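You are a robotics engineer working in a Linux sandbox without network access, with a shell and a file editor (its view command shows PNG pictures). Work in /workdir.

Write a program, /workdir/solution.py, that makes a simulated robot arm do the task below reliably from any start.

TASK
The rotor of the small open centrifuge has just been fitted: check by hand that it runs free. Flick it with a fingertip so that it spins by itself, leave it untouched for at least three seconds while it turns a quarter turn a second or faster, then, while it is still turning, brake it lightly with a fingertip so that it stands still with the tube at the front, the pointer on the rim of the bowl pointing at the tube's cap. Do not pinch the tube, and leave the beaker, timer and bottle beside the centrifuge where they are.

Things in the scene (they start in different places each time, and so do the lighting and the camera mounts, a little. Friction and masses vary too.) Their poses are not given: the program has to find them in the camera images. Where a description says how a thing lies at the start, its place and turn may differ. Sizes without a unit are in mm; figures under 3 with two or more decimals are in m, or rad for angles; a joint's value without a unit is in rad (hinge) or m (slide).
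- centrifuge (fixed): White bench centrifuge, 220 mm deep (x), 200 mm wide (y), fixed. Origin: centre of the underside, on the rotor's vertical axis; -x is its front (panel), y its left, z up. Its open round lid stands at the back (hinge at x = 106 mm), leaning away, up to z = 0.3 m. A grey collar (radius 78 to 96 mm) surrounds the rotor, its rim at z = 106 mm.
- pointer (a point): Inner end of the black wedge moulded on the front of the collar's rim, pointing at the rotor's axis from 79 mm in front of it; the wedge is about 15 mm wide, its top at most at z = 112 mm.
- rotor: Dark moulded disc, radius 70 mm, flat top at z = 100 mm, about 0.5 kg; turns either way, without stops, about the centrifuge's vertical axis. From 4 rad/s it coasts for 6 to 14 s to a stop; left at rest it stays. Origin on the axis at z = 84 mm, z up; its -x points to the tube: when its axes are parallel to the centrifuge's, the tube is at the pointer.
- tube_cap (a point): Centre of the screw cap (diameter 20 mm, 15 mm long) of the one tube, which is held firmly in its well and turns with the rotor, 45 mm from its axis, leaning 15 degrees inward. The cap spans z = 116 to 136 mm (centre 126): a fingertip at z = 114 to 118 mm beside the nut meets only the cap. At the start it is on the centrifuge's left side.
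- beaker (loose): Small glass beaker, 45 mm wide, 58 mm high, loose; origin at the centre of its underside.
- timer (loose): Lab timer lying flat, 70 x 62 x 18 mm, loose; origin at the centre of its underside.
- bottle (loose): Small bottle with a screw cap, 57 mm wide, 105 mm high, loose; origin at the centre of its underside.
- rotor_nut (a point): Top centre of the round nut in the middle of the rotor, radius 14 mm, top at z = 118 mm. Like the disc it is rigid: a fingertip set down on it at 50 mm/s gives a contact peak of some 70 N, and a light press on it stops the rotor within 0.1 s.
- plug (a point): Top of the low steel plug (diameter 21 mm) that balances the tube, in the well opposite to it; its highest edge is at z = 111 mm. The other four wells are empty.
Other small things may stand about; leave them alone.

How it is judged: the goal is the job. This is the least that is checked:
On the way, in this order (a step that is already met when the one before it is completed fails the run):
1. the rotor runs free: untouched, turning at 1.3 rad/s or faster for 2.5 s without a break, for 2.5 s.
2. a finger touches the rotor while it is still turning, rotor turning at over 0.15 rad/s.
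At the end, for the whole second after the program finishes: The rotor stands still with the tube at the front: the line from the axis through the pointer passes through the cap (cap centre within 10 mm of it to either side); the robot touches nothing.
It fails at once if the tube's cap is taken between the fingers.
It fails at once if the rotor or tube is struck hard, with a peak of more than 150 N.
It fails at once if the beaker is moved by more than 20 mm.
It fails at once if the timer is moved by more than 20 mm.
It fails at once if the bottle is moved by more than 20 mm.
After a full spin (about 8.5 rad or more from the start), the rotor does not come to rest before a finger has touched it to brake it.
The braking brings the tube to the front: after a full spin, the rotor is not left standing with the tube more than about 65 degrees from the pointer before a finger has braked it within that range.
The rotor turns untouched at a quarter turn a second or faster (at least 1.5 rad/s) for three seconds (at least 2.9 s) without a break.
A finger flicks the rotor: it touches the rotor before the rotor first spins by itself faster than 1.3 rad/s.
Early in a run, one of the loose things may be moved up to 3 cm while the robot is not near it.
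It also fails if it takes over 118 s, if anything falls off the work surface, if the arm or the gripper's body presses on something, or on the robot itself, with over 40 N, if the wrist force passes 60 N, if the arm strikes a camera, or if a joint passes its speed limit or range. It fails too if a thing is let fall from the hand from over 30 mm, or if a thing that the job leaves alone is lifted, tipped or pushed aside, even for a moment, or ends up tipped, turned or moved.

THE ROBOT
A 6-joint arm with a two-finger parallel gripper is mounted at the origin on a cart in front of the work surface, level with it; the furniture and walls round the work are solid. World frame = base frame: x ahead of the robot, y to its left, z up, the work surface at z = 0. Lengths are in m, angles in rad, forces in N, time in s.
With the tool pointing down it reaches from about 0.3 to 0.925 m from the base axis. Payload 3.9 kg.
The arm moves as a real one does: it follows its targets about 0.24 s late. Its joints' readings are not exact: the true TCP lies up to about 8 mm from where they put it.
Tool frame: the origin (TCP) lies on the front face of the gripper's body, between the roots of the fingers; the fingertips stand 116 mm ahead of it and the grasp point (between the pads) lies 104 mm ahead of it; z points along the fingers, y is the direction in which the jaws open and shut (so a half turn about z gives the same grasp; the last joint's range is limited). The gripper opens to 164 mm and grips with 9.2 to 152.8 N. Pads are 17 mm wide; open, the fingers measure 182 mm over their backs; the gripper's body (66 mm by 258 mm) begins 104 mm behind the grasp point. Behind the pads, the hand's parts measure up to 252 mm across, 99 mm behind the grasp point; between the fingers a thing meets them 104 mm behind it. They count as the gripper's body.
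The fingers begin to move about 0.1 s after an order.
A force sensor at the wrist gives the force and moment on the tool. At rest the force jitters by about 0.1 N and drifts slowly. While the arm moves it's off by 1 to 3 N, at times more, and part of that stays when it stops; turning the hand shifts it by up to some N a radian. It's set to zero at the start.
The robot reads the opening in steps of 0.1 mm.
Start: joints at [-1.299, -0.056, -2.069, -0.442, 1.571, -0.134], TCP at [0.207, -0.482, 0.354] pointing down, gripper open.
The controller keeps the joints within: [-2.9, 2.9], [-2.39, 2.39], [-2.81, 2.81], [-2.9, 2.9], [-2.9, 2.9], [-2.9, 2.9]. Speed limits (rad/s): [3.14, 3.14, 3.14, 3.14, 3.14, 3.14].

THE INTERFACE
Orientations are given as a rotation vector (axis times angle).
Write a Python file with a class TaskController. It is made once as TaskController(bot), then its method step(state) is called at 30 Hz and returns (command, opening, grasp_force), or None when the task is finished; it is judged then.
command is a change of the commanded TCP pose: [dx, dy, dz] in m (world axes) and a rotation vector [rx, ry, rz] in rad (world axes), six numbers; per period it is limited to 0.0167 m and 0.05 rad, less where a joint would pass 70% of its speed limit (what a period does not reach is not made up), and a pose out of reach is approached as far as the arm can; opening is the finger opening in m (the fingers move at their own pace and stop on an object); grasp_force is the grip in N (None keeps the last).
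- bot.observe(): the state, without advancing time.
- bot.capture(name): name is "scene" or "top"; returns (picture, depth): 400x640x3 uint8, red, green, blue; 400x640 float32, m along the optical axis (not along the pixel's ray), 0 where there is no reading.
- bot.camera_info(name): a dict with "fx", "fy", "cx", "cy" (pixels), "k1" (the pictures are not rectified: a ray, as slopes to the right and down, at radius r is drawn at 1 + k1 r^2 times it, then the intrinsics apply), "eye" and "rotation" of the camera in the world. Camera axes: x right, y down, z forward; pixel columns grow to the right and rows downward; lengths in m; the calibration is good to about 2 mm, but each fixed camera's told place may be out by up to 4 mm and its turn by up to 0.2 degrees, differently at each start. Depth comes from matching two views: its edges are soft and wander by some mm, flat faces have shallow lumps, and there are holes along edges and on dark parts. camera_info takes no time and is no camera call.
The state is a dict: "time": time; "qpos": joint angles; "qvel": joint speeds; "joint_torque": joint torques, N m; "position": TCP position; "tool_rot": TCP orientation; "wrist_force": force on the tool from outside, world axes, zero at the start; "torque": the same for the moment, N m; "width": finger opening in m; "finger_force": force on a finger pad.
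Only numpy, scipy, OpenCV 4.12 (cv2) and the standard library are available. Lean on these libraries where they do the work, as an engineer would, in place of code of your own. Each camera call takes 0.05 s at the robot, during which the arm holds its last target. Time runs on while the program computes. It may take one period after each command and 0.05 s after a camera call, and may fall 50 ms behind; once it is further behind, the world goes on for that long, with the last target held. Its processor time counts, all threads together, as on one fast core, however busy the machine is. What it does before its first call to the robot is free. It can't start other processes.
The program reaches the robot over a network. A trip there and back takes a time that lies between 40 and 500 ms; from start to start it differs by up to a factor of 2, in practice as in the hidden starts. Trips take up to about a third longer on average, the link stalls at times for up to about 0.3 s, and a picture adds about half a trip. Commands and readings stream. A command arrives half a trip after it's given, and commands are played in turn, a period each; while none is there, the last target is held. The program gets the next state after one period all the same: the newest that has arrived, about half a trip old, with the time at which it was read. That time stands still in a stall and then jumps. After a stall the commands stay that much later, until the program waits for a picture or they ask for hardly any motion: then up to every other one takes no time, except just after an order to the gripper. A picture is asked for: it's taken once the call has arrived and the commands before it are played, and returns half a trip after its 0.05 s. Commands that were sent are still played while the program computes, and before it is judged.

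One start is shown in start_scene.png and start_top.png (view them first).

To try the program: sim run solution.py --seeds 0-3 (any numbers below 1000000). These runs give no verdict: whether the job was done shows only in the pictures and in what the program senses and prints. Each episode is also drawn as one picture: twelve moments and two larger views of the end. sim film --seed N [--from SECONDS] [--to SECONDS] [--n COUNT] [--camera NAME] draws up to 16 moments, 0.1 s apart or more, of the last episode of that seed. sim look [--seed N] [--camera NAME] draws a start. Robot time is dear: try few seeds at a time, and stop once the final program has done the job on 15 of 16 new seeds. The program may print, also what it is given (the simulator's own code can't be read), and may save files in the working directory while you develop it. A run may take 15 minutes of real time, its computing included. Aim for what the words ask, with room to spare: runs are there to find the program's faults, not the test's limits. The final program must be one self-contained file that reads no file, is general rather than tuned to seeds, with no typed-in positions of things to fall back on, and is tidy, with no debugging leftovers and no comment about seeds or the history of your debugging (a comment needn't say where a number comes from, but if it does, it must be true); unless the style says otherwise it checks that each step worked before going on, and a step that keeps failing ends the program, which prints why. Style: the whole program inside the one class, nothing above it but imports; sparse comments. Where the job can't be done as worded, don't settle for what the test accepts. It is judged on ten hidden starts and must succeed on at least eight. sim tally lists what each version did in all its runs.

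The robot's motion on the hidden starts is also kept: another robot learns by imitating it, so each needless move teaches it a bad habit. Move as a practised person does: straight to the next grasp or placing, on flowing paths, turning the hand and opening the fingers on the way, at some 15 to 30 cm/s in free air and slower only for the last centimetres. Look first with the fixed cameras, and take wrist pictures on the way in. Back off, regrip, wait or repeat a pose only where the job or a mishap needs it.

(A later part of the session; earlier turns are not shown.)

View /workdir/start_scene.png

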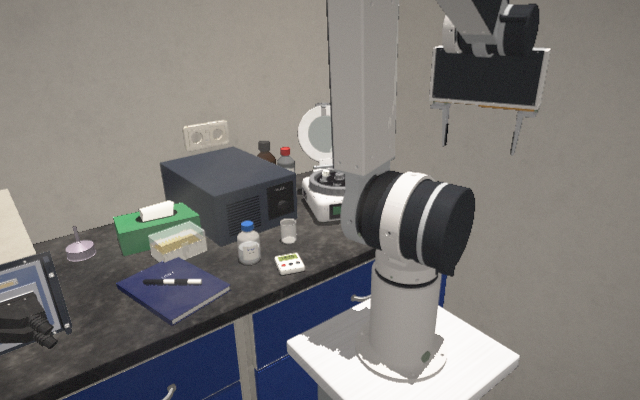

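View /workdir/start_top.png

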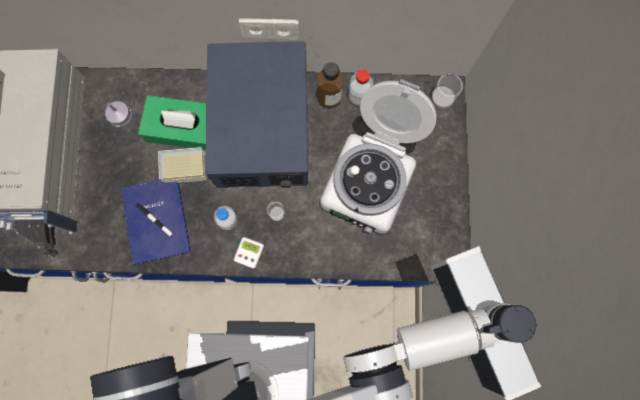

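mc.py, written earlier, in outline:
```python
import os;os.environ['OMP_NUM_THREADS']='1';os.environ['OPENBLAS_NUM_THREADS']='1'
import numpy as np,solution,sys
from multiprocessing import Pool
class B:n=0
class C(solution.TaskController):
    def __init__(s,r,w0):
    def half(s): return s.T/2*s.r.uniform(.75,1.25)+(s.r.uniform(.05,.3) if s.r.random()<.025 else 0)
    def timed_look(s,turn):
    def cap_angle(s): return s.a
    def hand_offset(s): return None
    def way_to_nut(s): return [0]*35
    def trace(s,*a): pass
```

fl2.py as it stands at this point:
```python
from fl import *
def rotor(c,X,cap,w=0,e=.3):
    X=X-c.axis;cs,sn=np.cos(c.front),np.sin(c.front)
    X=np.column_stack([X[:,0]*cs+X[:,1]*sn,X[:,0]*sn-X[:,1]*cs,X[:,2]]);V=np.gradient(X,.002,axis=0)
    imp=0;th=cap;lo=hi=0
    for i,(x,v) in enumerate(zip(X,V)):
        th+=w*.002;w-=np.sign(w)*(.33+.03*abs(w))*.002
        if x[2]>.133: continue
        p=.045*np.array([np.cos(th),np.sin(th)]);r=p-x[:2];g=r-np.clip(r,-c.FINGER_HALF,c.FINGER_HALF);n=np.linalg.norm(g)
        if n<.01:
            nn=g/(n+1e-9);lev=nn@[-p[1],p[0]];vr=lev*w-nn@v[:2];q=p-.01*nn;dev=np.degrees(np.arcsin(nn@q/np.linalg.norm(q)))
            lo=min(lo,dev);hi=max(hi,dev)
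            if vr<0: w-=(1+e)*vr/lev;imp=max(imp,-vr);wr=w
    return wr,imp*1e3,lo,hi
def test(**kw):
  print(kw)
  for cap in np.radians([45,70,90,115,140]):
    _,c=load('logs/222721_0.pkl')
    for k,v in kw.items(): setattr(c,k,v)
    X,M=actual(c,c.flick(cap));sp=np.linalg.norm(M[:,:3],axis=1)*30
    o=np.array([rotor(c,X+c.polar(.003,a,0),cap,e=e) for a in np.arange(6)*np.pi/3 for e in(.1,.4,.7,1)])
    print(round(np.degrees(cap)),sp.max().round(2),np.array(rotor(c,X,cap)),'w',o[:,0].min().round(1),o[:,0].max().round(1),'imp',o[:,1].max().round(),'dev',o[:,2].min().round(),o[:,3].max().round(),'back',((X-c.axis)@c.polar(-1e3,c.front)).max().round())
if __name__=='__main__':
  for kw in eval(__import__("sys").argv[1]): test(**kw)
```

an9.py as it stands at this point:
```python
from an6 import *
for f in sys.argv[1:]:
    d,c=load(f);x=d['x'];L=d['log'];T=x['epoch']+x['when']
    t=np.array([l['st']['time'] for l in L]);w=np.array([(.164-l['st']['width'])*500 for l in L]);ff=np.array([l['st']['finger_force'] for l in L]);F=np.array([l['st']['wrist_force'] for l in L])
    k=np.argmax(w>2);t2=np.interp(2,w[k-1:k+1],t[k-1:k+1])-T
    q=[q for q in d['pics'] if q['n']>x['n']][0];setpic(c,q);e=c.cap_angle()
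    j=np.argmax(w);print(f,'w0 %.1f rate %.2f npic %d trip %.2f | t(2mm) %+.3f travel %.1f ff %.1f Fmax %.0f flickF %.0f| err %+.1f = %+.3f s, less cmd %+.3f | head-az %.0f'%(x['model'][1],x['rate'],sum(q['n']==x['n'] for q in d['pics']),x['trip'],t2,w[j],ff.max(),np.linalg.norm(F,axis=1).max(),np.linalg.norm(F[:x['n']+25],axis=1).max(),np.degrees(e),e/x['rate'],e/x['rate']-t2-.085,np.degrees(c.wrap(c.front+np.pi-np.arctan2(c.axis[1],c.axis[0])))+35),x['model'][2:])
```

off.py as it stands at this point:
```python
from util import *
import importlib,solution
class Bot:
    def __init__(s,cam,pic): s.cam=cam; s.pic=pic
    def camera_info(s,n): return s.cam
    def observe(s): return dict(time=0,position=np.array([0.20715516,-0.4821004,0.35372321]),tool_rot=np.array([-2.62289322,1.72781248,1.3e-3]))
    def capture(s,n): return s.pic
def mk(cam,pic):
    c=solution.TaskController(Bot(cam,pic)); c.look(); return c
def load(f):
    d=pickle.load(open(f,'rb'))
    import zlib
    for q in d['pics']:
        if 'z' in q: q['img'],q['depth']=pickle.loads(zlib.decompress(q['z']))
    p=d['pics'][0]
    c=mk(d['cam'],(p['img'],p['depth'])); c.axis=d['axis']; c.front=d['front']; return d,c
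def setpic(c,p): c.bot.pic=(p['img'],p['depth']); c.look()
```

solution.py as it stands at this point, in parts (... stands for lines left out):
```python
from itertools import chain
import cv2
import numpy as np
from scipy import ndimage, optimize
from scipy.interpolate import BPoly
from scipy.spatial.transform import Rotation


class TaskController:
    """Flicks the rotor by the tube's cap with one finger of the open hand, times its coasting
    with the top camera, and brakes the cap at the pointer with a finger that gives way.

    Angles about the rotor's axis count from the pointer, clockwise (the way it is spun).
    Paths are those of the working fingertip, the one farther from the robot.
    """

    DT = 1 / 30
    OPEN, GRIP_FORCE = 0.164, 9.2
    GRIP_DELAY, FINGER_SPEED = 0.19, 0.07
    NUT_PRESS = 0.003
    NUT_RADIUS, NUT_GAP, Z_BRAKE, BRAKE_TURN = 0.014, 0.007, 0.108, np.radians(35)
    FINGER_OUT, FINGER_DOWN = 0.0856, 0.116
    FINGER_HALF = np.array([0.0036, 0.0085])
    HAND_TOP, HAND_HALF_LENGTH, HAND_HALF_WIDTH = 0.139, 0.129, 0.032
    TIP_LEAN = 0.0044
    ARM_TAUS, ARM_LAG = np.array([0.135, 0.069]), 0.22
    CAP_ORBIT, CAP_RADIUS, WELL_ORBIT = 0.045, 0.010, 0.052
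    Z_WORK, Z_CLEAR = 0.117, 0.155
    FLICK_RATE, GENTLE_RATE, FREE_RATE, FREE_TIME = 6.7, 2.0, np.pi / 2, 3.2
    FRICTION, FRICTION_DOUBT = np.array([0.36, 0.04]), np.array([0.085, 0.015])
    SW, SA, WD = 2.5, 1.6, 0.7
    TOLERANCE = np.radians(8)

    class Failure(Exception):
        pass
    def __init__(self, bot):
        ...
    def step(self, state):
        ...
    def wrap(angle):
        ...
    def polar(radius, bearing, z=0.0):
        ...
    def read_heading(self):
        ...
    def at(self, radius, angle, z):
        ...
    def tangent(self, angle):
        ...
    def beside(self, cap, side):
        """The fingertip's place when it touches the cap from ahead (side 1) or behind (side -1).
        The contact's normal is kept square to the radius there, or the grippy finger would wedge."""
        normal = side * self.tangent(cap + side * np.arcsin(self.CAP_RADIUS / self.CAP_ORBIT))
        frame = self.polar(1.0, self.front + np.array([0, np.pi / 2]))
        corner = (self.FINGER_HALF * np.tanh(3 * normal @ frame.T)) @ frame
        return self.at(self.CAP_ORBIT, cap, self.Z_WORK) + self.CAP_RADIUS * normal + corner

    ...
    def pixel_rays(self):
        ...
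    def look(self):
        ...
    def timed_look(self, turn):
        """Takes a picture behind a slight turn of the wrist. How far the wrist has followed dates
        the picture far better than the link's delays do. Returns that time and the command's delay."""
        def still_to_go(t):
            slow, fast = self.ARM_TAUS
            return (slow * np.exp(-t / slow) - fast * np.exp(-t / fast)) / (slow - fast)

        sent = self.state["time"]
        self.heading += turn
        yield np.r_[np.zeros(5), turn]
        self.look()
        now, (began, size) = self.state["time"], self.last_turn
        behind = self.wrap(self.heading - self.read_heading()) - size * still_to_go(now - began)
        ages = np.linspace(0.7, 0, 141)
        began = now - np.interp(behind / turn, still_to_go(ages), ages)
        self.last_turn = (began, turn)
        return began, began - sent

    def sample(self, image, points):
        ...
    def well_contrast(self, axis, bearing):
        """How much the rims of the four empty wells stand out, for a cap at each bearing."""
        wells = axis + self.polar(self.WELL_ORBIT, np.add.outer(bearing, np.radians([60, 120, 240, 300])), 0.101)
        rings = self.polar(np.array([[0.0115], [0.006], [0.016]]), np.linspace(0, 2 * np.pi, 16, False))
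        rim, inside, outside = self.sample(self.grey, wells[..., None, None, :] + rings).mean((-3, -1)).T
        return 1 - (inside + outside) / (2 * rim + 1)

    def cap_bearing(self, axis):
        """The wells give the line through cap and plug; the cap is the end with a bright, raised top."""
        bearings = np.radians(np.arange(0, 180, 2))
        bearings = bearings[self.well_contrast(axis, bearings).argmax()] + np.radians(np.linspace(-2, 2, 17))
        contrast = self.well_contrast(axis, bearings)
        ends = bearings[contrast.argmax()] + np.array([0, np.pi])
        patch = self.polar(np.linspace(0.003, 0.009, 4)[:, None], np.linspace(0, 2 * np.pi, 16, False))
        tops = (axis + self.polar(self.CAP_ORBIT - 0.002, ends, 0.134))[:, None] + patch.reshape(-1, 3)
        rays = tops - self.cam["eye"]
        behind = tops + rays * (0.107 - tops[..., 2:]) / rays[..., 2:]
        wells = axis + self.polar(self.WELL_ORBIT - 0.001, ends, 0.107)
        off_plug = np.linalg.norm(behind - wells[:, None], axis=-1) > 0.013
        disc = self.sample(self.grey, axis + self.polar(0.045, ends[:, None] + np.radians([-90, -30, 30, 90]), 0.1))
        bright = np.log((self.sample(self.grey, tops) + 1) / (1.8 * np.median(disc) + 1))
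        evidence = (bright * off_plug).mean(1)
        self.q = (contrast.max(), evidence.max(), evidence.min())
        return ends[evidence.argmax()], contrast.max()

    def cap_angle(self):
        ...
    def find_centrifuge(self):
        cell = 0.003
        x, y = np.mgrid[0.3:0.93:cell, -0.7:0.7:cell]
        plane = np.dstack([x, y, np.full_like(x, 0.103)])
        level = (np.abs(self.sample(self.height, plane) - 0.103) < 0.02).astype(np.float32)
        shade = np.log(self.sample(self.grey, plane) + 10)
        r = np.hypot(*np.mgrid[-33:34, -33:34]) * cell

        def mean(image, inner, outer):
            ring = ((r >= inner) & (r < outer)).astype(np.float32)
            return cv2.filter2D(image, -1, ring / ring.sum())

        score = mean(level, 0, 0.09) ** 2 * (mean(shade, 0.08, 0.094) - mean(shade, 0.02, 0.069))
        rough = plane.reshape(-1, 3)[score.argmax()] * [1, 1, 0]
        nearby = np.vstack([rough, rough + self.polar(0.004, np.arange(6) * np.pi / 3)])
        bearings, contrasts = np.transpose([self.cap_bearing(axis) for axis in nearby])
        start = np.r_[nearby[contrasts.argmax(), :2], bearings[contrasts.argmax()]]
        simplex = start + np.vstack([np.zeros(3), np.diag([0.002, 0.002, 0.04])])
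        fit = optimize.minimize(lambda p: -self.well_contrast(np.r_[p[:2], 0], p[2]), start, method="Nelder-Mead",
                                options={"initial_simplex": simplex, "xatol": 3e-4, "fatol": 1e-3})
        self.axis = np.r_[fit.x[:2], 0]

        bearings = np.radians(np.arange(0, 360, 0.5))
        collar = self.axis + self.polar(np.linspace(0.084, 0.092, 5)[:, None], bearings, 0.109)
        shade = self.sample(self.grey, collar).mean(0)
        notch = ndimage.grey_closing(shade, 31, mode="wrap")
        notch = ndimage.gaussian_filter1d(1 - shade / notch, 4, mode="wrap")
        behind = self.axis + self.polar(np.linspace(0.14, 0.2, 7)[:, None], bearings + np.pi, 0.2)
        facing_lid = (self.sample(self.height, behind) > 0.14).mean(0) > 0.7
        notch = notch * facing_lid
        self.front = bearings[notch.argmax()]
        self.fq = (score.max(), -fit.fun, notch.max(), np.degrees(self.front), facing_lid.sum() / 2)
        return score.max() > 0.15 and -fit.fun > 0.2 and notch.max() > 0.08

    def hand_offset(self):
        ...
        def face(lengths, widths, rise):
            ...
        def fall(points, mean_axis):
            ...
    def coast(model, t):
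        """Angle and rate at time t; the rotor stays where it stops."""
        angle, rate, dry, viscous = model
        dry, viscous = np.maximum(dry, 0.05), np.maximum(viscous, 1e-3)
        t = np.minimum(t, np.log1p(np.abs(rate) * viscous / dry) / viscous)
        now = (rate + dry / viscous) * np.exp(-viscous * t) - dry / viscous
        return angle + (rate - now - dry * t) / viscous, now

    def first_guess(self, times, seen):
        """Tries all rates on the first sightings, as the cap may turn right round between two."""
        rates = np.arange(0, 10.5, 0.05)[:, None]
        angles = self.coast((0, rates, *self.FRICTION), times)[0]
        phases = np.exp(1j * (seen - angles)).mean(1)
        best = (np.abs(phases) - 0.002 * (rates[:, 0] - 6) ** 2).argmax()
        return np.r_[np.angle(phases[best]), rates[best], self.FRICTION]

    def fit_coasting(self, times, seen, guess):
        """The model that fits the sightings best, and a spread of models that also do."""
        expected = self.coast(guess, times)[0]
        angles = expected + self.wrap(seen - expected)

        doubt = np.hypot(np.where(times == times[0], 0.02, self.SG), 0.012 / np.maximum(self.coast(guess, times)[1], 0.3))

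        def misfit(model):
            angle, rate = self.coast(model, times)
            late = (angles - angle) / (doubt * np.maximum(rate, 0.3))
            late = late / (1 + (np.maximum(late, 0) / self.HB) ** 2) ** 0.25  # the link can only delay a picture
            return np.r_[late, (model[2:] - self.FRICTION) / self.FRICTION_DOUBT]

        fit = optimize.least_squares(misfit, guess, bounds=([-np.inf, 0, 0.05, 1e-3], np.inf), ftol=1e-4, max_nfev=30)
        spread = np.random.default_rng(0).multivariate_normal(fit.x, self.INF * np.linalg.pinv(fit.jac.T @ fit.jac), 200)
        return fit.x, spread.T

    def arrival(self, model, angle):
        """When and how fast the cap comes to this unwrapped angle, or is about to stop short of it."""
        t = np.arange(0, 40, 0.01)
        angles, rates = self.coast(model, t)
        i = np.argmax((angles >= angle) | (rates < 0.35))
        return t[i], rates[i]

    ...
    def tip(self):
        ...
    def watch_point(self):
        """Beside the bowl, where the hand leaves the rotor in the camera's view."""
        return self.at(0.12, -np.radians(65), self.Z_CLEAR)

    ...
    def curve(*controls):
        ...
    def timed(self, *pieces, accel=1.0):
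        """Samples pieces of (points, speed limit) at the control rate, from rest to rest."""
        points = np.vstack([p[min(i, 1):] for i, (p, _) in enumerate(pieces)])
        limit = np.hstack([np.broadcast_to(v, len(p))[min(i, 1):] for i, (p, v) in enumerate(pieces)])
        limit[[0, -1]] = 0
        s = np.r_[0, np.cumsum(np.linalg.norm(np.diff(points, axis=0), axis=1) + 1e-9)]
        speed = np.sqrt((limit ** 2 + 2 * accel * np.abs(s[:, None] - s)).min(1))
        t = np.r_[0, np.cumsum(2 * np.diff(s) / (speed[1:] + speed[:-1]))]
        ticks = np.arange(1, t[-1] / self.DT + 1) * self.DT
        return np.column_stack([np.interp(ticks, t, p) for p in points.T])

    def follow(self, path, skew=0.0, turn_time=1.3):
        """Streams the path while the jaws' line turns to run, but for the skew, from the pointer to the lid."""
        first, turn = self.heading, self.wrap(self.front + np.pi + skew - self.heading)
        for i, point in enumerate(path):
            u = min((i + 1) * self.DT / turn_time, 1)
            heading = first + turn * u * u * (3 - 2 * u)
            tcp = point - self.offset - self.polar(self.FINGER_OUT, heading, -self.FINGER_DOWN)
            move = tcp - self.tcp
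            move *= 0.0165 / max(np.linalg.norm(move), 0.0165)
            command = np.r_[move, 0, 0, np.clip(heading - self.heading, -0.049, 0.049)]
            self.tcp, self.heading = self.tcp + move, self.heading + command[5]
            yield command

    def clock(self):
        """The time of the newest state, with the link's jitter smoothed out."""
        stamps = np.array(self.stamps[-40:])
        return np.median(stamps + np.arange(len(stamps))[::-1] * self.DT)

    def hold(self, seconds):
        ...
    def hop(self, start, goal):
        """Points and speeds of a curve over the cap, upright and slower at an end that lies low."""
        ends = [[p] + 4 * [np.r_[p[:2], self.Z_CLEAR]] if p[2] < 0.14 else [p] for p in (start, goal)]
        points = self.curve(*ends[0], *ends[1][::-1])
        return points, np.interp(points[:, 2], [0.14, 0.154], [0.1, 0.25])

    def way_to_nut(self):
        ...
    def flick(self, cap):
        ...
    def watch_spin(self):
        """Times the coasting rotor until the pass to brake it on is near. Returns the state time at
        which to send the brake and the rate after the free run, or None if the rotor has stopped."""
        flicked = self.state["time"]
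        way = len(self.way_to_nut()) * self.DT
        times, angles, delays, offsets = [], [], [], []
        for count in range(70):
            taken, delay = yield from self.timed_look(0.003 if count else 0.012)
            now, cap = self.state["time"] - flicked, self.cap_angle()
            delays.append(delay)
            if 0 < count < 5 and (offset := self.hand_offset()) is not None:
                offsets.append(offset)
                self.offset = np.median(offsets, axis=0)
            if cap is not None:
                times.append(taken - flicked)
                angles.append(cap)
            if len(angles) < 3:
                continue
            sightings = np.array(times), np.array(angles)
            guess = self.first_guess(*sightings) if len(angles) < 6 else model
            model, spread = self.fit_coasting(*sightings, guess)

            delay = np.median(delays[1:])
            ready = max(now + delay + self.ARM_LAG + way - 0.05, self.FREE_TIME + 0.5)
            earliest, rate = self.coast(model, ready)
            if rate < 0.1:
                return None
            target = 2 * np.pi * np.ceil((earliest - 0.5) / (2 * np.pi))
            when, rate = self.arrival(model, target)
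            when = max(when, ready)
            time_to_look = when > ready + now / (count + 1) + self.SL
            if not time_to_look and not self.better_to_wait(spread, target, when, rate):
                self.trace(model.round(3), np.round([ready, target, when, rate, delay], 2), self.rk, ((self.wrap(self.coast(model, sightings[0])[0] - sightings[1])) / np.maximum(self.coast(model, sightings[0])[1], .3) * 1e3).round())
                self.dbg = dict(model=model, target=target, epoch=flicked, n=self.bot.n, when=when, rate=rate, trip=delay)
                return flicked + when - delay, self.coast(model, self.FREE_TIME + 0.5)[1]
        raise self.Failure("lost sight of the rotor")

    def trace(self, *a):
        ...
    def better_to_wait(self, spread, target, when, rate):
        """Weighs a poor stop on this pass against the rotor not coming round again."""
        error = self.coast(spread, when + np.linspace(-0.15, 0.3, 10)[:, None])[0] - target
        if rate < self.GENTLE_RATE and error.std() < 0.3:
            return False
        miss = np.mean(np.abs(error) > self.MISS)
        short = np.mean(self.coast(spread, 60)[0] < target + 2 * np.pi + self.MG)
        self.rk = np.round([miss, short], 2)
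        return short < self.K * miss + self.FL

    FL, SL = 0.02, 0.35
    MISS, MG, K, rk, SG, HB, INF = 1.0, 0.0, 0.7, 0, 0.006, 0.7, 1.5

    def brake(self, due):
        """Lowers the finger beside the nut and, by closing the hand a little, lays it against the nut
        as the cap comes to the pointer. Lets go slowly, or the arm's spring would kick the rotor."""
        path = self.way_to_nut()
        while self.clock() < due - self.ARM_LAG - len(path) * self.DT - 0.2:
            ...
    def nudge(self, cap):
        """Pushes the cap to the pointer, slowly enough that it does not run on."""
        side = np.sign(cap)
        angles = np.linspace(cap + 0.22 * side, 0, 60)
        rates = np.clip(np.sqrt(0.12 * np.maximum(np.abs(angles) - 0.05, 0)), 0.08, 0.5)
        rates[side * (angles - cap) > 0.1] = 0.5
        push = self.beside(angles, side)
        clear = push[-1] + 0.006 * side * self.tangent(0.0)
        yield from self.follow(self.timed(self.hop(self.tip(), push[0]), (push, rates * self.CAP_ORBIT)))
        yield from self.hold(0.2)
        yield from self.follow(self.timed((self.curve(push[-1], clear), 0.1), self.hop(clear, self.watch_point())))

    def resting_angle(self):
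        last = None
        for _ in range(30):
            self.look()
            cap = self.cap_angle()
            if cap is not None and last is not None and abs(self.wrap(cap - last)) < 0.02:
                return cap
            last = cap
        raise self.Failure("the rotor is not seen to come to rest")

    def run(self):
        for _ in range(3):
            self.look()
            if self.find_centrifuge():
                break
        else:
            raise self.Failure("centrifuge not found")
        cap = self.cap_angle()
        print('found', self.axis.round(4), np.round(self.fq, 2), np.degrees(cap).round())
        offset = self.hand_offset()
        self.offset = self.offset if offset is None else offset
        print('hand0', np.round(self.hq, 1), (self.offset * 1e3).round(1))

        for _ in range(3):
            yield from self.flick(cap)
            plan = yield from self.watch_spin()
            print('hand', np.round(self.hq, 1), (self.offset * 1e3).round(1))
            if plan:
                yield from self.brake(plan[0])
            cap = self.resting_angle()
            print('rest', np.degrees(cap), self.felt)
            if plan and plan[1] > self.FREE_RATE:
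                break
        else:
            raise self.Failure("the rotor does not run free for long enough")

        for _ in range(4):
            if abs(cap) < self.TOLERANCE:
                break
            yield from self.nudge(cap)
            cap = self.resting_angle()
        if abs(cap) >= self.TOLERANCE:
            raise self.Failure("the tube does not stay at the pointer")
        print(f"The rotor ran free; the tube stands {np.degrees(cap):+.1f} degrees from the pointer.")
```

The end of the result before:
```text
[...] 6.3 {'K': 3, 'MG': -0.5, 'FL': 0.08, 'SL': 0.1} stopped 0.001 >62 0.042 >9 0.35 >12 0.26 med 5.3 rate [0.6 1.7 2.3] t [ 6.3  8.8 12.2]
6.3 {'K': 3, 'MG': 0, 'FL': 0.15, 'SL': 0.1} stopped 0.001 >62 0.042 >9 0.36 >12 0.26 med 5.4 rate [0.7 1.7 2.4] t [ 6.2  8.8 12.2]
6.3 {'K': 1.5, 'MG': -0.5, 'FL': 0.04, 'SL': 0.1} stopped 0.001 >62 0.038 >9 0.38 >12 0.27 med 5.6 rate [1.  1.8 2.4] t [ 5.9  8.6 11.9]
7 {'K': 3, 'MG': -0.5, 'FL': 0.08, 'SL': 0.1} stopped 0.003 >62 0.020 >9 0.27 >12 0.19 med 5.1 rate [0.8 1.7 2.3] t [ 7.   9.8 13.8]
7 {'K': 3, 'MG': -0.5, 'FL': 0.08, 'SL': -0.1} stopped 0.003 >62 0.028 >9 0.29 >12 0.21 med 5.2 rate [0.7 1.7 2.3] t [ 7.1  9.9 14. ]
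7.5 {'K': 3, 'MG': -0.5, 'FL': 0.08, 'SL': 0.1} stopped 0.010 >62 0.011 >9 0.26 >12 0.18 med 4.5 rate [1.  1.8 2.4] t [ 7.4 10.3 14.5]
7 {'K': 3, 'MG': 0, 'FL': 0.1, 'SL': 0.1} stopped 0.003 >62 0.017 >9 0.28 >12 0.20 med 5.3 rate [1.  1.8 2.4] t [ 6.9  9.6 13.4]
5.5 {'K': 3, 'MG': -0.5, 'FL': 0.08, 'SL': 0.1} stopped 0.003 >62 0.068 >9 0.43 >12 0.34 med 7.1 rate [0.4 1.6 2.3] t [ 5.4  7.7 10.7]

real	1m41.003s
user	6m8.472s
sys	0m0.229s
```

```bash
cd /workdir; sed -i 's/FL, SL = 0.02, 0.35/FL, SL = 0.08, 0.15/; s/= 1.0, 0.0, 0.7, 0, 0.006/= 1.0, 0.0, 2.0, 0, 0.006/; s/0.002 \* (rates\[:, 0\] - 6) \*\* 2/0.003 * (rates[:, 0] - 7) ** 2/; s/FREE_TIME = 6.7/FREE_TIME = 7.3/' solution.py
cat > mc2.py <<'E'
from mc import *
def f(i):
    r=np.random.default_rng(i);c=C(r,7.3)
    try: next(c.watch_spin())
    except StopIteration as e: p=e.value
    if p is None: return ('none',c.m.round(2),c.T,c.state)
    t=p[0]+c.T/2+c.half()+.02;th,w=c.coast(c.m,t)
    if w<.15 or abs(c.wrap(th))>1.08: return (np.degrees(c.wrap(th)).round(),round(w,1),round(t,1),c.m.round(2),c.dbg['model'].round(2),round(c.T,2),c.rk)
with Pool(4) as P:
    for o in P.map(f,range(1000)):
        if o: print(*o)
E
python3 mc2.py; python3 fl2.py "[{}]"; sed -i 's/less cmd.*| head/| head/; s/e\/x\[.rate.\]-t2-.085,//' an9.py; cat solution.py hook.py > dev.py; sim run dev.py --seeds 10-13;  python3 an9.py $(ls -tr logs/* | tail -4)
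```

```text
-79.0 0.4 10.0 [2.32 7.05 0.49 0.05] [2.32 7.07 0.48 0.06] 0.4 [0.08 0.06]
-178.0 0.3 7.9 [1.24 7.31 0.6  0.08] [1.37 7.19 0.63 0.07] 0.4 [0.19 0.01]
-71.0 0.5 8.2 [5.02 6.33 0.42 0.09] [-1.11  6.15  0.52  0.06] 0.31 [0.2  0.14]
none [3.42 7.94 0.25 0.02] 0.43451436532153165 {'time': 2.779379521561856}
-65.0 2.1 5.9 [5.17 6.68 0.54 0.06] [-0.7   6.23  0.41  0.05] 0.48 [0.15 0.4 ]
-67.0 0.3 9.6 [0.19 6.38 0.49 0.05] [0.33 6.31 0.49 0.04] 0.48 [0.06 0.16]
-71.0 2.0 4.8 [3.51 6.92 0.52 0.12] [-2.6   6.37  0.49  0.06] 0.33 [0.14 0.58]
-120.0 1.9 6.9 [3.48 7.91 0.57 0.06] [-2.81  7.62  0.44  0.06] 0.48 [0.09 0.45]
-109.0 0.4 7.2 [6.26 6.65 0.58 0.09] [-0.    6.59  0.64  0.07] 0.4 0
-66.0 1.2 7.1 [2.02 7.34 0.53 0.08] [2.57 6.8  0.49 0.06] 0.36 [0.01 1.  ]
-66.0 1.9 6.6 [1.01 7.25 0.54 0.06] [1.32 6.93 0.44 0.05] 0.39 [0.04 0.72]
-129.0 0.4 9.7 [1.83 7.31 0.46 0.07] [1.91 7.24 0.48 0.06] 0.49 [0.18 0.36]
-160.0 0.3 8.0 [2.42 6.95 0.56 0.08] [2.5  6.87 0.6  0.07] 0.38 [0.18 0.11]
none [1.43 8.01 0.4  0.05] 0.45997188926747795 {'time': 3.922564011625679}
-111.0 0.3 10.2 [3.57 6.54 0.45 0.05] [-2.85  6.62  0.44  0.06] 0.42 [0.08 0.15]
-106.0 0.5 8.6 [6.08 7.34 0.48 0.09] [-0.04  7.16  0.57  0.07] 0.46 [0.24 0.15]
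{}
45 0.46 [  6.86  51.38 -23.74  26.28] w 6.1 9.5 imp 94.0 dev -31.0 40.0 back 47.0
70 0.46 [  6.67  53.47 -17.14  20.83] w 5.9 7.4 imp 110.0 dev -25.0 31.0 back 45.0
90 0.46 [  7.19  49.62 -13.03  18.76] w 6.3 9.2 imp 86.0 dev -27.0 29.0 back 43.0
115 0.46 [  7.4   49.92 -19.4   22.51] w 5.9 8.7 imp 98.0 dev -32.0 38.0 back 44.0
140 0.5 [  7.39  49.92 -18.65  13.32] w 6.2 10.6 imp 104.0 dev -29.0 33.0 back 45.0
seed 10: ran (22.59 s, 0.56 s of it while the program computed)
  peaks (forces smoothed over 0.04 s; joint_speed as a share of its limit): {'wrist_N': 11.78, 'joint_speed': 0.46}
  printed:
    found [ 0.4583 -0.3662  0.    ] [  0.56   0.36   0.23 152.    62.5 ] 48.0
    hand0 [69.9 42.   0.   0.   2.6] [ 3.4 -2.7  2.6]
       [-2.252  7.235  0.42   0.049] [ 6.74 31.42  7.01  2.64  0.46] [0.02 0.36] [ -6.   2. -15.   2. -14.   0.   1.]
    hand [78.1 36.6 -0.3 -1.   3.9] [ 2.8 -3.7  3.5]
    rest -13.999999999999995 7.00467507209396
    The rotor ran free; the tube stands -0.5 degrees from the pointer.
    logs/213002_0.pkl
seed 11: ran (18.92 s, 0.56 s of it while the program computed)
  peaks (forces smoothed over 0.04 s; joint_speed as a share of its limit): {'wrist_N': 17.84, 'joint_speed': 0.55}
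  printed:
    found [ 0.4672 -0.3843  0.    ] [  0.78   0.47   0.26 144.    59.5 ] 129.0
    hand0 [62.  40.  -4.5  1.5  5. ] [-1.3 -3.2  5. ]
       [3.063 7.253 0.333 0.035] [10.03 50.27 10.46  2.09  0.37] [0.  0.7] [  6. -16.   2.  -1.   1.   1.  -2.  -1.   1.   0.   0.   1.  -1.  -0.
       0.]
    hand [59.6 36.3 -3.5 -5.   5.7] [-2.1 -5.1  5.2]
    rest -6.750000000000012 9.582023710931935
    The rotor ran free; the tube stands -6.8 degrees from the pointer.
    logs/202551_0.pkl
seed 12: ran (30.07 s, 0.67 s of it while the program computed)
  peaks (forces smoothed over 0.04 s; joint_speed as a share of its limit): {'wrist_N': 12.85, 'joint_speed': 0.54}
  printed:
    found [ 0.5142 -0.3029  0.    ] [  0.57   0.38   0.24 148.5   61.5 ] 109.0
    hand0 [83.1 41.  -0.8  1.3  0.2] [ 2.6 -1.4  0.2]
       [2.262 7.271 0.279 0.025] [12.61 62.83 13.5   2.    0.52] [0.   0.44] [ -5.  -1.   3. -43.  -1.   2.  -1.   1.   1. -77.   0.   1.  -0.]
    hand [73.6 39.4 -1.  -1.5  3.1] [ 2.4 -3.   2.4]
    rest 9.25000000000001 6.330585096220602
    The rotor ran free; the tube stands +0.5 degrees from the pointer.
    logs/206186_0.pkl
seed 13: ran (21.18 s, 0.65 s of it while the program computed)
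  peaks (forces smoothed over 0.04 s; joint_speed as a share of its limit): {'wrist_N': 9.85, 'joint_speed': 0.52}
  printed:
    found [ 0.4751 -0.2824  0.    ] [  0.48   0.31   0.22 151.    60.5 ] 136.0
    hand0 [68.6 40.8  0.5  0.3  5.3] [ 4.1 -1.8  5.3]
       [2.88  5.779 0.417 0.048] [ 4.81 25.13  5.56  2.38  0.49] [0.12 0.56] [ 19. -10.  -1.   1.]
    hand [66.4 35.6  0.8 -1.   6.1] [ 4.  -3.5  6.1]
    rest -10.249999999999998 5.624415770871565
    The rotor ran free; the tube stands -1.5 degrees from the pointer.
    logs/224330_0.pkl
seed 10 drawn, picture: /workdir/pics/film_24_10.png
seed 11 drawn, picture: /workdir/pics/film_24_11.png
seed 12 drawn, picture: /workdir/pics/film_24_12.png
seed 13 drawn, picture: /workdir/pics/film_24_13.png
4 run
logs/224330_0.pkl w0 5.8 rate 2.38 npic 1 trip 0.49 | t(2mm) -0.120 travel 10.0 ff 5.6 Fmax 15 flickF 4| err -10.2 = -0.075 s, | head-az 37 [0.42 0.05]
logs/213002_0.pkl w0 7.2 rate 2.64 npic 1 trip 0.46 | t(2mm) -0.145 travel 9.9 ff 7.0 Fmax 18 flickF 5| err -14.0 = -0.093 s, | head-az 46 [0.42 0.05]
logs/206186_0.pkl w0 7.3 rate 2.00 npic 1 trip 0.52 | t(2mm) -0.035 travel 10.0 ff 6.3 Fmax 16 flickF 6| err +9.3 = +0.081 s, | head-az 34 [0.28 0.02]
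logs/202551_0.pkl w0 7.3 rate 2.09 npic 1 trip 0.37 | t(2mm) -0.137 travel 9.9 ff 9.6 Fmax 24 flickF 5| err -6.8 = -0.056 s, | head-az 38 [0.33 0.04]
```

```bash
cd /workdir; cat > solution.py <<'E'
from itertools import chain

import cv2
import numpy as np
from scipy import ndimage, optimize
from scipy.interpolate import BPoly
from scipy.spatial.transform import Rotation


class TaskController:
    """Flicks the rotor by the tube's cap with one finger of the open hand, times its coasting with
    the top camera, and lays that finger against the nut as the cap comes to the pointer.

    A bearing is a world direction. An angle counts from the pointer, clockwise, as the rotor is spun.
    Paths are those of the working fingertip, the one farther from the robot.
    """

    DT = 1 / 30
    ARM_TAUS, ARM_LAG = np.array([0.135, 0.069]), 0.22  # the arm follows like two lags in series
    OPEN, GRIP_FORCE, GRIP_DELAY, FINGER_SPEED = 0.164, 9.2, 0.155, 0.07
    FINGER_OUT, FINGER_DOWN, FINGER_HALF = 0.0856, 0.116, np.array([0.0036, 0.0085])
    HAND_TOP, HAND_HALF_LENGTH, HAND_HALF_WIDTH = 0.139, 0.129, 0.032
    TIP_LEAN = 0.0044  # found by touch: the tips stand this much farther from the base than the hand's top

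    CAP_ORBIT, CAP_RADIUS, WELL_ORBIT, NUT_RADIUS = 0.045, 0.010, 0.052, 0.014
    FRICTION, FRICTION_DOUBT = np.array([0.36, 0.04]), np.array([0.085, 0.015])

    Z_BRAKE, Z_PUSH, Z_CLEAR = 0.108, 0.117, 0.155
    NUT_GAP, NUT_PRESS = 0.007, 0.003
    BRAKE_SKEW = np.radians(35)  # keeps the stopped tube out from between the jaws
    FLICK_RATE, GENTLE_RATE = 7.3, 2.0
    FREE_RATE, FREE_TIME = np.pi / 2, 3.7
    TOLERANCE = np.radians(9)

    class Failure(Exception):
        pass

    def __init__(self, bot):
        self.bot = bot
        self.cam = bot.camera_info("top")
        self.cam_rot = Rotation.from_rotvec(self.cam["rotation"]).as_matrix()
        self.rays = self.pixel_rays()
        self.state = bot.observe()
        self.tcp = np.array(self.state["position"])
        self.heading = self.read_heading()
        self.opening = self.OPEN
        self.offset = np.zeros(3)
        self.last_turn = (0.0, 0.0)
        self.stamps = []
        self.felt = 0.0
        self.script = self.run()

    def step(self, state):
        self.state = state
        self.stamps.append(state["time"])
        self.felt = max(self.felt, state["finger_force"])
        try:
            return next(self.script), self.opening, self.GRIP_FORCE
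        except StopIteration:
            return None
        except self.Failure as why:
            print("Stopped:", why)
            return None

    # The job

    def run(self):
        cap = self.survey()
        for _ in range(3):
            yield from self.flick(cap)
            due, ran_free = yield from self.watch_spin()
            self.felt = 0.0
            if due is not None:
                yield from self.brake(due)
            cap = self.resting_angle()
            if ran_free and self.felt > 0.3:
                break
            problem = "the finger did not brake the rotor" if ran_free else "the rotor did not spin long enough"
            print("Try failed:", problem)
        else:
            raise self.Failure(problem)
        print(f"The rotor ran free and was braked {np.degrees(cap):+.1f} degrees from the pointer.")

        for _ in range(4):
            if abs(cap) <= self.TOLERANCE:
                break
            yield from self.nudge(cap)
            cap = self.resting_angle()
            print(f"Nudged to {np.degrees(cap):+.1f} degrees.")
        if abs(cap) > self.TOLERANCE:
            raise self.Failure("the tube does not stay at the pointer")

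    def survey(self):
        for _ in range(4):
            self.look()
            if self.find_centrifuge():
                cap, offset = self.cap_angle(), self.hand_offset()
                if cap is not None and offset is not None:
                    self.offset = offset
                    return cap
        raise self.Failure("the centrifuge, its tube or the hand is not seen")

    def flick(self, cap):
        """Comes down behind the cap, meets it slowly, speeds up along its orbit and swings away."""
        creep, up = 0.05, np.array([0, 0, 1.0])
        swept = np.linspace(-0.2, 2.5, 80)
        rates = np.sqrt(np.interp(swept, [0.15, 1.6], [(creep / self.CAP_ORBIT) ** 2, self.FLICK_RATE ** 2]))
        arc = self.beside(cap + swept, -1)
        widen = 1 + 0.7 * (rates * self.ARM_TAUS.mean()) ** 2  # the lagging arm cuts the curve
        arc[:, :2] = self.axis[:2] + (arc - self.axis)[:, :2] * widen[:, None]
        speeds = rates * np.linalg.norm(np.gradient(arc, swept, axis=0), axis=1)

        first, last, watch = arc[0], arc[-1], self.watch_point()
        enter, leave = (v / np.linalg.norm(v) for v in (arc[1] - first, last - arc[-2]))
        approach = self.curve(self.tip(), first - 0.05 * enter + 0.09 * up, first - 0.02 * enter + 0.04 * up,
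                              first - 0.015 * enter, first)
        away = self.curve(last, last + 0.04 * leave, last + 0.06 * leave + 0.07 * up, watch + 0.01 * up, watch)
        slowing = np.clip(4 * np.linalg.norm(approach - first, axis=1), creep, 0.25)
        easing = np.linspace(speeds[-1], 0.15, len(away))
        yield from self.follow(self.timed((approach, slowing), (arc, speeds), (away, easing), accel=1.5))

    def watch_spin(self):
        """Times the rotor until the pass to brake it on is near. Returns the clock time at which a command
        would meet the cap at the pointer (None if the rotor stops first) and whether it has run free."""
        flicked = self.state["time"]
        way = len(self.way_to_nut()) * self.DT
        times, angles, delays, offsets = [], [], [], []
        for count in range(60):
            taken, delay = yield from self.timed_look(0.003 if count else 0.012)
            now, cap = self.state["time"] - flicked, self.cap_angle()
            delays.append(delay)
            if 0 < count < 5 and (offset := self.hand_offset()) is not None:
                offsets.append(offset)
                self.offset = np.median(offsets, axis=0)
            if cap is not None:
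                times.append(taken - flicked)
                angles.append(cap)
            if len(angles) < 3:
                continue
            sightings = np.array(times), np.array(angles)
            if len(angles) < 6:
                model = self.first_guess(*sightings)
            model, spread = self.fit_coasting(*sightings, model)
            ran_free = self.coast(model, self.FREE_TIME)[1] > self.FREE_RATE
            if not ran_free and len(angles) < 5:
                continue

            delay = np.median(delays[1:])
            ready = max(now + delay + self.ARM_LAG + way - 0.05, self.FREE_TIME)
            earliest, rate = self.coast(model, ready)
            if rate < 0.1:
                return None, ran_free
            target = 2 * np.pi * np.ceil((earliest - 0.5) / (2 * np.pi))
            when, rate = self.arrival(model, target)
            when = max(when, ready)
            time_to_look = when > ready + now / (count + 1) + 0.15
            if not time_to_look and not self.better_to_wait(spread, target, when, rate):
                return flicked + when - delay, ran_free
        raise self.Failure("lost sight of the rotor")

    def better_to_wait(self, spread, target, when, rate):
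        """Weighs a poor stop on this pass against the rotor not coming round again."""
        error = self.coast(spread, when + np.linspace(-0.15, 0.3, 10)[:, None])[0] - target
        if rate < self.GENTLE_RATE and error.std() < 0.3:
            return False
        poor_stop = np.mean(np.abs(error) > 1.0)
        falls_short = np.mean(self.coast(spread, 60)[0] < target + 2 * np.pi)
        return falls_short < 2 * poor_stop + 0.08

    def brake(self, due):
        """Lowers the finger beside the nut and lays it on by closing the hand a little, which limits
        the force. Lets go slowly, as the arm springing back would start the rotor again."""
        path = self.way_to_nut()
        while self.clock() < due - self.ARM_LAG - len(path) * self.DT - 0.2:
            yield np.zeros(6)
        pressed = self.NUT_GAP + self.NUT_PRESS
        for command in chain(self.follow(path, self.BRAKE_SKEW, 0.7), self.hold(2.0)):
            if self.clock() > due + 0.2 and not command.any():
                break
            if self.clock() > due - self.GRIP_DELAY - self.NUT_GAP / self.FINGER_SPEED:
                self.opening = self.OPEN - 2 * pressed
            yield command
        for travel in np.linspace(pressed, self.NUT_GAP - 0.001, 32):
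            self.opening = self.OPEN - 2 * travel
            yield np.zeros(6)
        self.opening = self.OPEN
        yield from self.hold(0.1)
        yield from self.follow(self.timed(self.hop(self.tip(), self.watch_point())), turn_time=1.0)

    def nudge(self, cap):
        """Pushes the cap to the pointer, slowly enough that it does not run on."""
        side = np.sign(cap)
        angles = np.linspace(cap + 0.22 * side, 0, 60)
        rates = np.clip(np.sqrt(0.12 * np.maximum(np.abs(angles) - 0.05, 0)), 0.08, 0.5)
        rates[side * (angles - cap) > 0.1] = 0.5
        push = self.beside(angles, side)
        clear = push[-1] + 0.006 * side * self.tangent(0.0)
        yield from self.follow(self.timed(self.hop(self.tip(), push[0]), (push, rates * self.CAP_ORBIT)))
        yield from self.hold(0.2)
        yield from self.follow(self.timed((self.curve(push[-1], clear), 0.1), self.hop(clear, self.watch_point())))

    def resting_angle(self):
        last = None
        for _ in range(40):
            self.look()
            cap = self.cap_angle()
            if cap is not None and last is not None and abs(self.wrap(cap - last)) < 0.02:
                return cap
            last = cap
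        raise self.Failure("the rotor is not seen to come to rest")

    # Geometry

    @staticmethod
    def wrap(angle):
        return (angle + np.pi) % (2 * np.pi) - np.pi

    @staticmethod
    def polar(radius, bearing, z=0.0):
        return np.stack(np.broadcast_arrays(radius * np.cos(bearing), radius * np.sin(bearing), z), -1)

    def at(self, radius, angle, z):
        return self.axis + self.polar(radius, self.front - angle, z)

    def tangent(self, angle):
        return self.polar(1.0, self.front - angle - np.pi / 2)

    def beside(self, cap, side):
        """The fingertip's place when it touches the cap from ahead (side 1) or behind (side -1).
        The contact's normal is kept square to the radius there, or the grippy finger would wedge."""
        normal = side * self.tangent(cap + side * np.arcsin(self.CAP_RADIUS / self.CAP_ORBIT))
        frame = self.polar(1.0, self.front + np.array([0, np.pi / 2]))
        corner = (self.FINGER_HALF * np.tanh(3 * normal @ frame.T)) @ frame
        return self.at(self.CAP_ORBIT, cap, self.Z_PUSH) + self.CAP_RADIUS * normal + corner

    def watch_point(self):
        """Beside the bowl, where the hand leaves the rotor in the camera's view."""
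        return self.at(0.12, -np.radians(65), self.Z_CLEAR)

    def read_heading(self):
        jaw = -Rotation.from_rotvec(self.state["tool_rot"]).as_matrix()[:, 1]
        return np.arctan2(jaw[1], jaw[0])

    def tip(self):
        return self.tcp + self.offset + self.polar(self.FINGER_OUT, self.heading, -self.FINGER_DOWN)

    # Vision

    def pixel_rays(self):
        c = self.cam
        v, u = np.mgrid[:400, :640]
        matrix = np.array([[c["fx"], 0, c["cx"]], [0, c["fy"], c["cy"]], [0, 0, 1]])
        pixels = np.stack([u, v], -1).reshape(-1, 1, 2).astype(float)
        slopes = cv2.undistortPoints(pixels, matrix, np.array([c["k1"], 0, 0, 0]))
        return np.dstack([slopes.reshape(400, 640, 2), np.ones((400, 640))]) @ self.cam_rot.T

    def look(self):
        picture, depth = self.bot.capture("top")
        self.state = self.bot.observe()
        self.stamps = [self.state["time"]]
        self.grey = cv2.cvtColor(picture, cv2.COLOR_RGB2GRAY).astype(np.float32)
        self.height = np.where(depth > 0, self.cam["eye"][2] + self.rays[..., 2] * depth, np.nan)

    def timed_look(self, turn):
        """Takes a picture behind a slight turn of the wrist. How far the wrist has followed dates
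        the picture far better than the link's delays do. Returns that time and the command's delay."""
        def still_to_go(t):
            slow, fast = self.ARM_TAUS
            return (slow * np.exp(-t / slow) - fast * np.exp(-t / fast)) / (slow - fast)

        sent = self.state["time"]
        self.heading += turn
        yield np.r_[np.zeros(5), turn]
        self.look()
        now, (began, size) = self.state["time"], self.last_turn
        behind = self.wrap(self.heading - self.read_heading()) - size * still_to_go(now - began)
        ages = np.linspace(0.7, 0, 141)
        began = now - np.interp(behind / turn, still_to_go(ages), ages)
        self.last_turn = (began, turn)
        return began, began - sent

    def sample(self, image, points):
        c = self.cam
        local = (points - c["eye"]) @ self.cam_rot
        slope = local[..., :2] / local[..., 2:]
        slope = slope * (1 + c["k1"] * (slope ** 2).sum(-1, keepdims=True))
        pixels = [slope[..., 1] * c["fy"] + c["cy"], slope[..., 0] * c["fx"] + c["cx"]]
        return ndimage.map_coordinates(image, pixels, order=1, mode="nearest")

    def well_contrast(self, axis, bearing):
        """How much the rims of the four empty wells stand out, for a cap at each bearing."""
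        wells = axis + self.polar(self.WELL_ORBIT, np.add.outer(bearing, np.radians([60, 120, 240, 300])), 0.101)
        rings = self.polar(np.array([[0.0115], [0.006], [0.016]]), np.linspace(0, 2 * np.pi, 16, False))
        rim, inside, outside = self.sample(self.grey, wells[..., None, None, :] + rings).mean((-3, -1)).T
        return 1 - (inside + outside) / (2 * rim + 1)

    def cap_bearing(self, axis):
        """The wells give the line through cap and plug; the cap is the end with a bright, raised top."""
        bearings = np.radians(np.arange(0, 180, 2))
        bearings = bearings[self.well_contrast(axis, bearings).argmax()] + np.radians(np.linspace(-2, 2, 17))
        contrast = self.well_contrast(axis, bearings)
        ends = bearings[contrast.argmax()] + np.array([0, np.pi])

        patch = self.polar(np.linspace(0.003, 0.009, 4)[:, None], np.linspace(0, 2 * np.pi, 16, False))
        tops = (axis + self.polar(self.CAP_ORBIT - 0.002, ends, 0.134))[:, None] + patch.reshape(-1, 3)
        rays = tops - self.cam["eye"]
        behind = tops + rays * (0.107 - tops[..., 2:]) / rays[..., 2:]
        plugs = axis + self.polar(self.WELL_ORBIT - 0.001, ends, 0.107)
        off_plug = np.linalg.norm(behind - plugs[:, None], axis=-1) > 0.013
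        disc = axis + self.polar(0.045, ends[:, None] + np.radians([-30, 30, 90]), 0.1)
        bright = np.log((self.sample(self.grey, tops) + 1) / (1.8 * np.median(self.sample(self.grey, disc)) + 1))
        return ends[(bright * off_plug).mean(1).argmax()], contrast.max()

    def cap_angle(self):
        bearing, contrast = self.cap_bearing(self.axis)
        return self.wrap(self.front - bearing) if contrast > 0.15 else None

    def find_centrifuge(self):
        """Finds the dark disc in its lighter collar, then its axis from the wells, then the pointer."""
        cell = 0.003
        x, y = np.mgrid[0.3:0.93:cell, -0.7:0.7:cell]
        plane = np.dstack([x, y, np.full_like(x, 0.103)])
        level = (np.abs(self.sample(self.height, plane) - 0.103) < 0.02).astype(np.float32)
        shade = np.log(self.sample(self.grey, plane) + 10)
        r = np.hypot(*np.mgrid[-33:34, -33:34]) * cell

        def mean(image, inner, outer):
            ring = ((r >= inner) & (r < outer)).astype(np.float32)
            return cv2.filter2D(image, -1, ring / ring.sum())

        score = mean(level, 0, 0.09) ** 2 * (mean(shade, 0.08, 0.094) - mean(shade, 0.02, 0.069))
        rough = plane.reshape(-1, 3)[score.argmax()] * [1, 1, 0]

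        nearby = np.vstack([rough, rough + self.polar(0.004, np.arange(6) * np.pi / 3)])
        bearings, contrasts = np.transpose([self.cap_bearing(axis) for axis in nearby])
        start = np.r_[nearby[contrasts.argmax(), :2], bearings[contrasts.argmax()]]
        simplex = start + np.vstack([np.zeros(3), np.diag([0.002, 0.002, 0.04])])
        fit = optimize.minimize(lambda p: -self.well_contrast(np.r_[p[:2], 0], p[2]), start, method="Nelder-Mead",
                                options={"initial_simplex": simplex, "xatol": 3e-4, "fatol": 1e-3})
        self.axis = np.r_[fit.x[:2], 0]

        bearings = np.radians(np.arange(0, 360, 0.5))
        collar = self.axis + self.polar(np.linspace(0.084, 0.092, 5)[:, None], bearings, 0.109)
        shade = self.sample(self.grey, collar).mean(0) + 1
        notch = 1 - shade / ndimage.grey_closing(shade, 31, mode="wrap")
        opposite = self.axis + self.polar(np.linspace(0.14, 0.2, 7)[:, None], bearings + np.pi, 0.2)
        faces_lid = (self.sample(self.height, opposite) > 0.14).mean(0) > 0.7
        notch = ndimage.gaussian_filter1d(notch, 4, mode="wrap") * faces_lid
        self.front = bearings[notch.argmax()]
        return score.max() > 0.15 and -fit.fun > 0.15 and notch.max() > 0.08

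    def hand_offset(self):
        """Where the fingertip is by the camera's view of the hand's top, less where the joints put it."""
        along, across = self.polar(1.0, self.heading + np.array([0, np.pi / 2]))
        top = self.state["position"] + np.array([0, 0, self.HAND_TOP])

        def face(lengths, widths):
            return top + lengths[:, None, None] * along + widths[:, None] * across

        lengths, widths = np.linspace(0.08, 0.11, 15), np.linspace(-0.015, 0.015, 15)
        disc = self.at(np.linspace(0.022, 0.066, 12)[:, None], np.linspace(0, 2 * np.pi, 90), 0.1)
        hand_z, disc_z = (np.nanmedian(self.sample(self.height, p)) for p in (face(lengths, widths), disc))
        rise = hand_z - top[2] - (disc_z - 0.1)
        if not abs(rise) < 0.018:
            return None
        top[2] += rise
        shifts = np.linspace(-0.016, 0.016, 129)

        def darkening(points, mean_axis):
            return -np.gradient(self.sample(self.grey, points).mean(mean_axis), 1000 * shifts)

        sides = (darkening(face(lengths, shifts + self.HAND_HALF_WIDTH), 0)
                 - darkening(face(lengths, shifts - self.HAND_HALF_WIDTH), 0))
        end = darkening(face(shifts + self.HAND_HALF_LENGTH, widths), 1)
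        if min(sides.max(), end.max()) < 6:
            return None
        sideways, forward = (shifts[ndimage.gaussian_filter1d(edge, 3).argmax()] for edge in (sides, end))
        lean = self.TIP_LEAN * self.axis / np.linalg.norm(self.axis)
        return forward * along + sideways * across + lean + [0, 0, np.clip(rise, -0.008, 0.008)]

    # Coasting. A model is the angle and rate at time 0, the dry friction and the viscous friction.

    @staticmethod
    def coast(model, t):
        """Angle and rate at time t; the rotor stays where it stops."""
        angle, rate, dry, viscous = model
        dry, viscous = np.maximum(dry, 0.05), np.maximum(viscous, 1e-3)
        t = np.minimum(t, np.log1p(np.abs(rate) * viscous / dry) / viscous)
        now = (rate + dry / viscous) * np.exp(-viscous * t) - dry / viscous
        return angle + (rate - now - dry * t) / viscous, now

    def first_guess(self, times, seen):
        """Tries all rates on the first sightings, as the cap may turn right round between two."""
        rates = np.arange(0.05, 12, 0.05)
        angles = self.coast((0, rates[:, None], *self.FRICTION), times)[0]
        phases = np.exp(1j * (seen - angles)).mean(1)
        best = (np.abs(phases) - 0.002 * (rates - self.FLICK_RATE) ** 2).argmax()
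        return np.r_[np.angle(phases[best]), rates[best], self.FRICTION]

    def fit_coasting(self, times, seen, guess):
        """The model that fits the sightings best, and a spread of models that also do."""
        expected, rates = self.coast(guess, times)
        angles = expected + self.wrap(seen - expected)
        doubt = np.hypot(np.where(times == times[0], 0.02, 0.006) * rates, 0.012)

        def misfit(model):
            late = (angles - self.coast(model, times)[0]) / doubt
            late = late / (1 + 2 * np.maximum(late, 0) ** 2) ** 0.25  # the link can only delay a picture
            return np.r_[late, (model[2:] - self.FRICTION) / self.FRICTION_DOUBT]

        fit = optimize.least_squares(misfit, guess, bounds=([-np.inf, 0, 0.05, 1e-3], np.inf), ftol=1e-4, max_nfev=30)
        covariance = 1.5 * np.linalg.pinv(fit.jac.T @ fit.jac, hermitian=True)
        return fit.x, np.random.default_rng(0).multivariate_normal(fit.x, covariance, 200).T

    def arrival(self, model, angle):
        """When and how fast the cap comes to this unwrapped angle, or is about to stop short of it."""
        t = np.arange(0, 60, 0.01)
        angles, rates = self.coast(model, t)
        i = np.argmax((angles >= angle) | (rates < 0.45))
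        return t[i], rates[i]

    # Motion

    @staticmethod
    def curve(*controls):
        return BPoly(np.array(controls)[:, None], [0, 1])(np.linspace(0, 1, 80))

    def hop(self, start, goal):
        """Points and speeds of a curve over the cap, upright and slower at an end that lies low."""
        ends = [[p] + 4 * [np.r_[p[:2], self.Z_CLEAR]] if p[2] < 0.14 else [p] for p in (start, goal)]
        points = self.curve(*ends[0], *ends[1][::-1])
        return points, np.interp(points[:, 2], [0.14, 0.154], [0.1, 0.25])

    def way_to_nut(self):
        standoff = self.NUT_RADIUS + self.NUT_GAP + self.FINGER_HALF[0]
        return self.timed(self.hop(self.tip(), self.at(standoff, np.pi - self.BRAKE_SKEW, self.Z_BRAKE)))

    def timed(self, *pieces, accel=1.0):
        """Samples pieces of (points, speed limit) at the control rate, from rest to rest."""
        points = np.vstack([p[min(i, 1):] for i, (p, _) in enumerate(pieces)])
        limit = np.hstack([np.broadcast_to(v, len(p))[min(i, 1):] for i, (p, v) in enumerate(pieces)])
        limit[[0, -1]] = 0
        s = np.r_[0, np.cumsum(np.linalg.norm(np.diff(points, axis=0), axis=1) + 1e-9)]
        speed = np.sqrt((limit ** 2 + 2 * accel * np.abs(s[:, None] - s)).min(1))
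        t = np.r_[0, np.cumsum(2 * np.diff(s) / (speed[1:] + speed[:-1]))]
        ticks = np.arange(1, t[-1] / self.DT + 1) * self.DT
        return np.column_stack([np.interp(ticks, t, p) for p in points.T])

    def follow(self, path, skew=0.0, turn_time=1.3):
        """Streams the path while the jaws' line turns to run, but for the skew, from the pointer to the lid."""
        first, turn = self.heading, self.wrap(self.front + np.pi + skew - self.heading)
        for i, point in enumerate(path):
            u = min((i + 1) * self.DT / turn_time, 1)
            twist = np.clip(first + turn * u * u * (3 - 2 * u) - self.heading, -0.049, 0.049)
            self.heading += twist
            move = point - self.tip()
            move *= 0.0165 / max(np.linalg.norm(move), 0.0165)
            self.tcp = self.tcp + move
            yield np.r_[move, 0, 0, twist]

    def hold(self, seconds):
        for _ in range(round(seconds / self.DT)):
            yield np.zeros(6)

    def clock(self):
        """The time of the newest state, with the link's jitter smoothed out."""
        stamps = np.array(self.stamps[-40:])
        return np.median(stamps + np.arange(len(stamps))[::-1] * self.DT)
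E
sed -i 's/p=e.value/p=e.value if e.value[0] is not None else None/' mc.py
python3 mc.py "[(5.5,{}),(6.3,{}),(7,{}),(8,{}),(9,{})]"
python3 - <<'E'
from mc import *
for w in (0,1,2,3,4):
    o=[]
    for i in range(8):
        c=C(np.random.default_rng(i),w);c.m[1]=w
        try: next(c.watch_spin())
        except StopIteration as e: o.append((e.value[0] and round(float(e.value[0]),1),bool(e.value[1])))
    print(w,o)
from off import *
import glob
for f in sorted(glob.glob('logs/*_0.pkl')):
    d,c=load(f);c.state=d['pics'][0]['st'];ok=c.find_centrifuge();print(ok,((c.axis-d['axis'])*1e3).round(1),round(np.degrees(c.front-d['front']),1),round(np.degrees(c.cap_angle())),(c.hand_offset()*1e3).round(1))
E
```

```text
5.5 {} stopped 0.001 >62 0.059 >9 0.47 >12 0.38 med 8.1 rate [0.7 1.9 2.5] t [ 4.9  7.2 10.3]
6.3 {} stopped 0.000 >62 0.043 >9 0.37 >12 0.27 med 5.5 rate [1.  1.8 2.5] t [ 6.   8.5 11.8]
7 {} stopped 0.000 >62 0.021 >9 0.30 >12 0.21 med 5.6 rate [1.1 1.9 2.5] t [ 6.8  9.4 13.2]
8 {} stopped 0.003 >62 0.011 >9 0.25 >12 0.18 med 4.5 rate [1.1 1.9 2.5] t [ 7.8 10.8 15.3]
9 {} stopped 0.009 >62 0.004 >9 0.22 >12 0.14 med 4.2 rate [1.2 1.9 2.5] t [ 8.6 12.2 17.2]
0 [(42.4, True), (10.0, True), (None, False), (None, False), (None, False), (None, False), (9.4, True), (None, False)]
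1 [(None, True), (8.9, True), (None, False), (None, False), (None, False), (None, False), (None, False), (None, False)]
2 [(None, False), (8.3, True), (None, False), (5.3, False), (None, False), (5.3, False), (None, False), (None, False)]
3 [(5.3, False), (4.9, False), (5.3, False), (6.5, True), (5.9, False), (3.8, True), (None, False), (5.4, False)]
4 [(3.7, True), (3.8, True), (4.8, True), (4.1, True), (8.0, True), (5.1, True), (5.8, True), (4.5, True)]
True [ 0. -0.  0.] 0.0 73 [ 8.5 -1.4  2.2]
True [0. 0. 0.] 0.0 58 [ 3.1 -4.9  2.1]
True [-0.  0.  0.] 0.0 138 [ 2.6 -2.3  2.2]
True [0. 0. 0.] 0.0 129 [-1.3 -3.2  5. ]
True [0. 0. 0.] 0.0 109 [ 2.6 -1.4  0.2]
True [-0. -0.  0.] 0.0 47 [ 4.9 -4.7  2.8]
True [-0. -0.  0.] 0.0 85 [ 6.2 -2.7  3.5]
True [0. 0. 0.] 0.0 48 [ 3.4 -2.7  2.6]
True [-0.1 -0.   0. ] 0.0 64 [ 6.1 -2.5  2.8]
True [0. 0. 0.] 0.0 136 [ 4.1 -1.8  5.3]
True [0.1 0.  0. ] 0.0 113 [1.1 2.  4.9]
True [0. 0. 0.] 0.0 134 [ 5.1 -6.   1.8]
True [0. 0. 0.] 0.0 84 [-1.4  0.1  5.9]
True [ 0. -0.  0.] 0.0 114 [ 3.9 -3.1  3. ]
```

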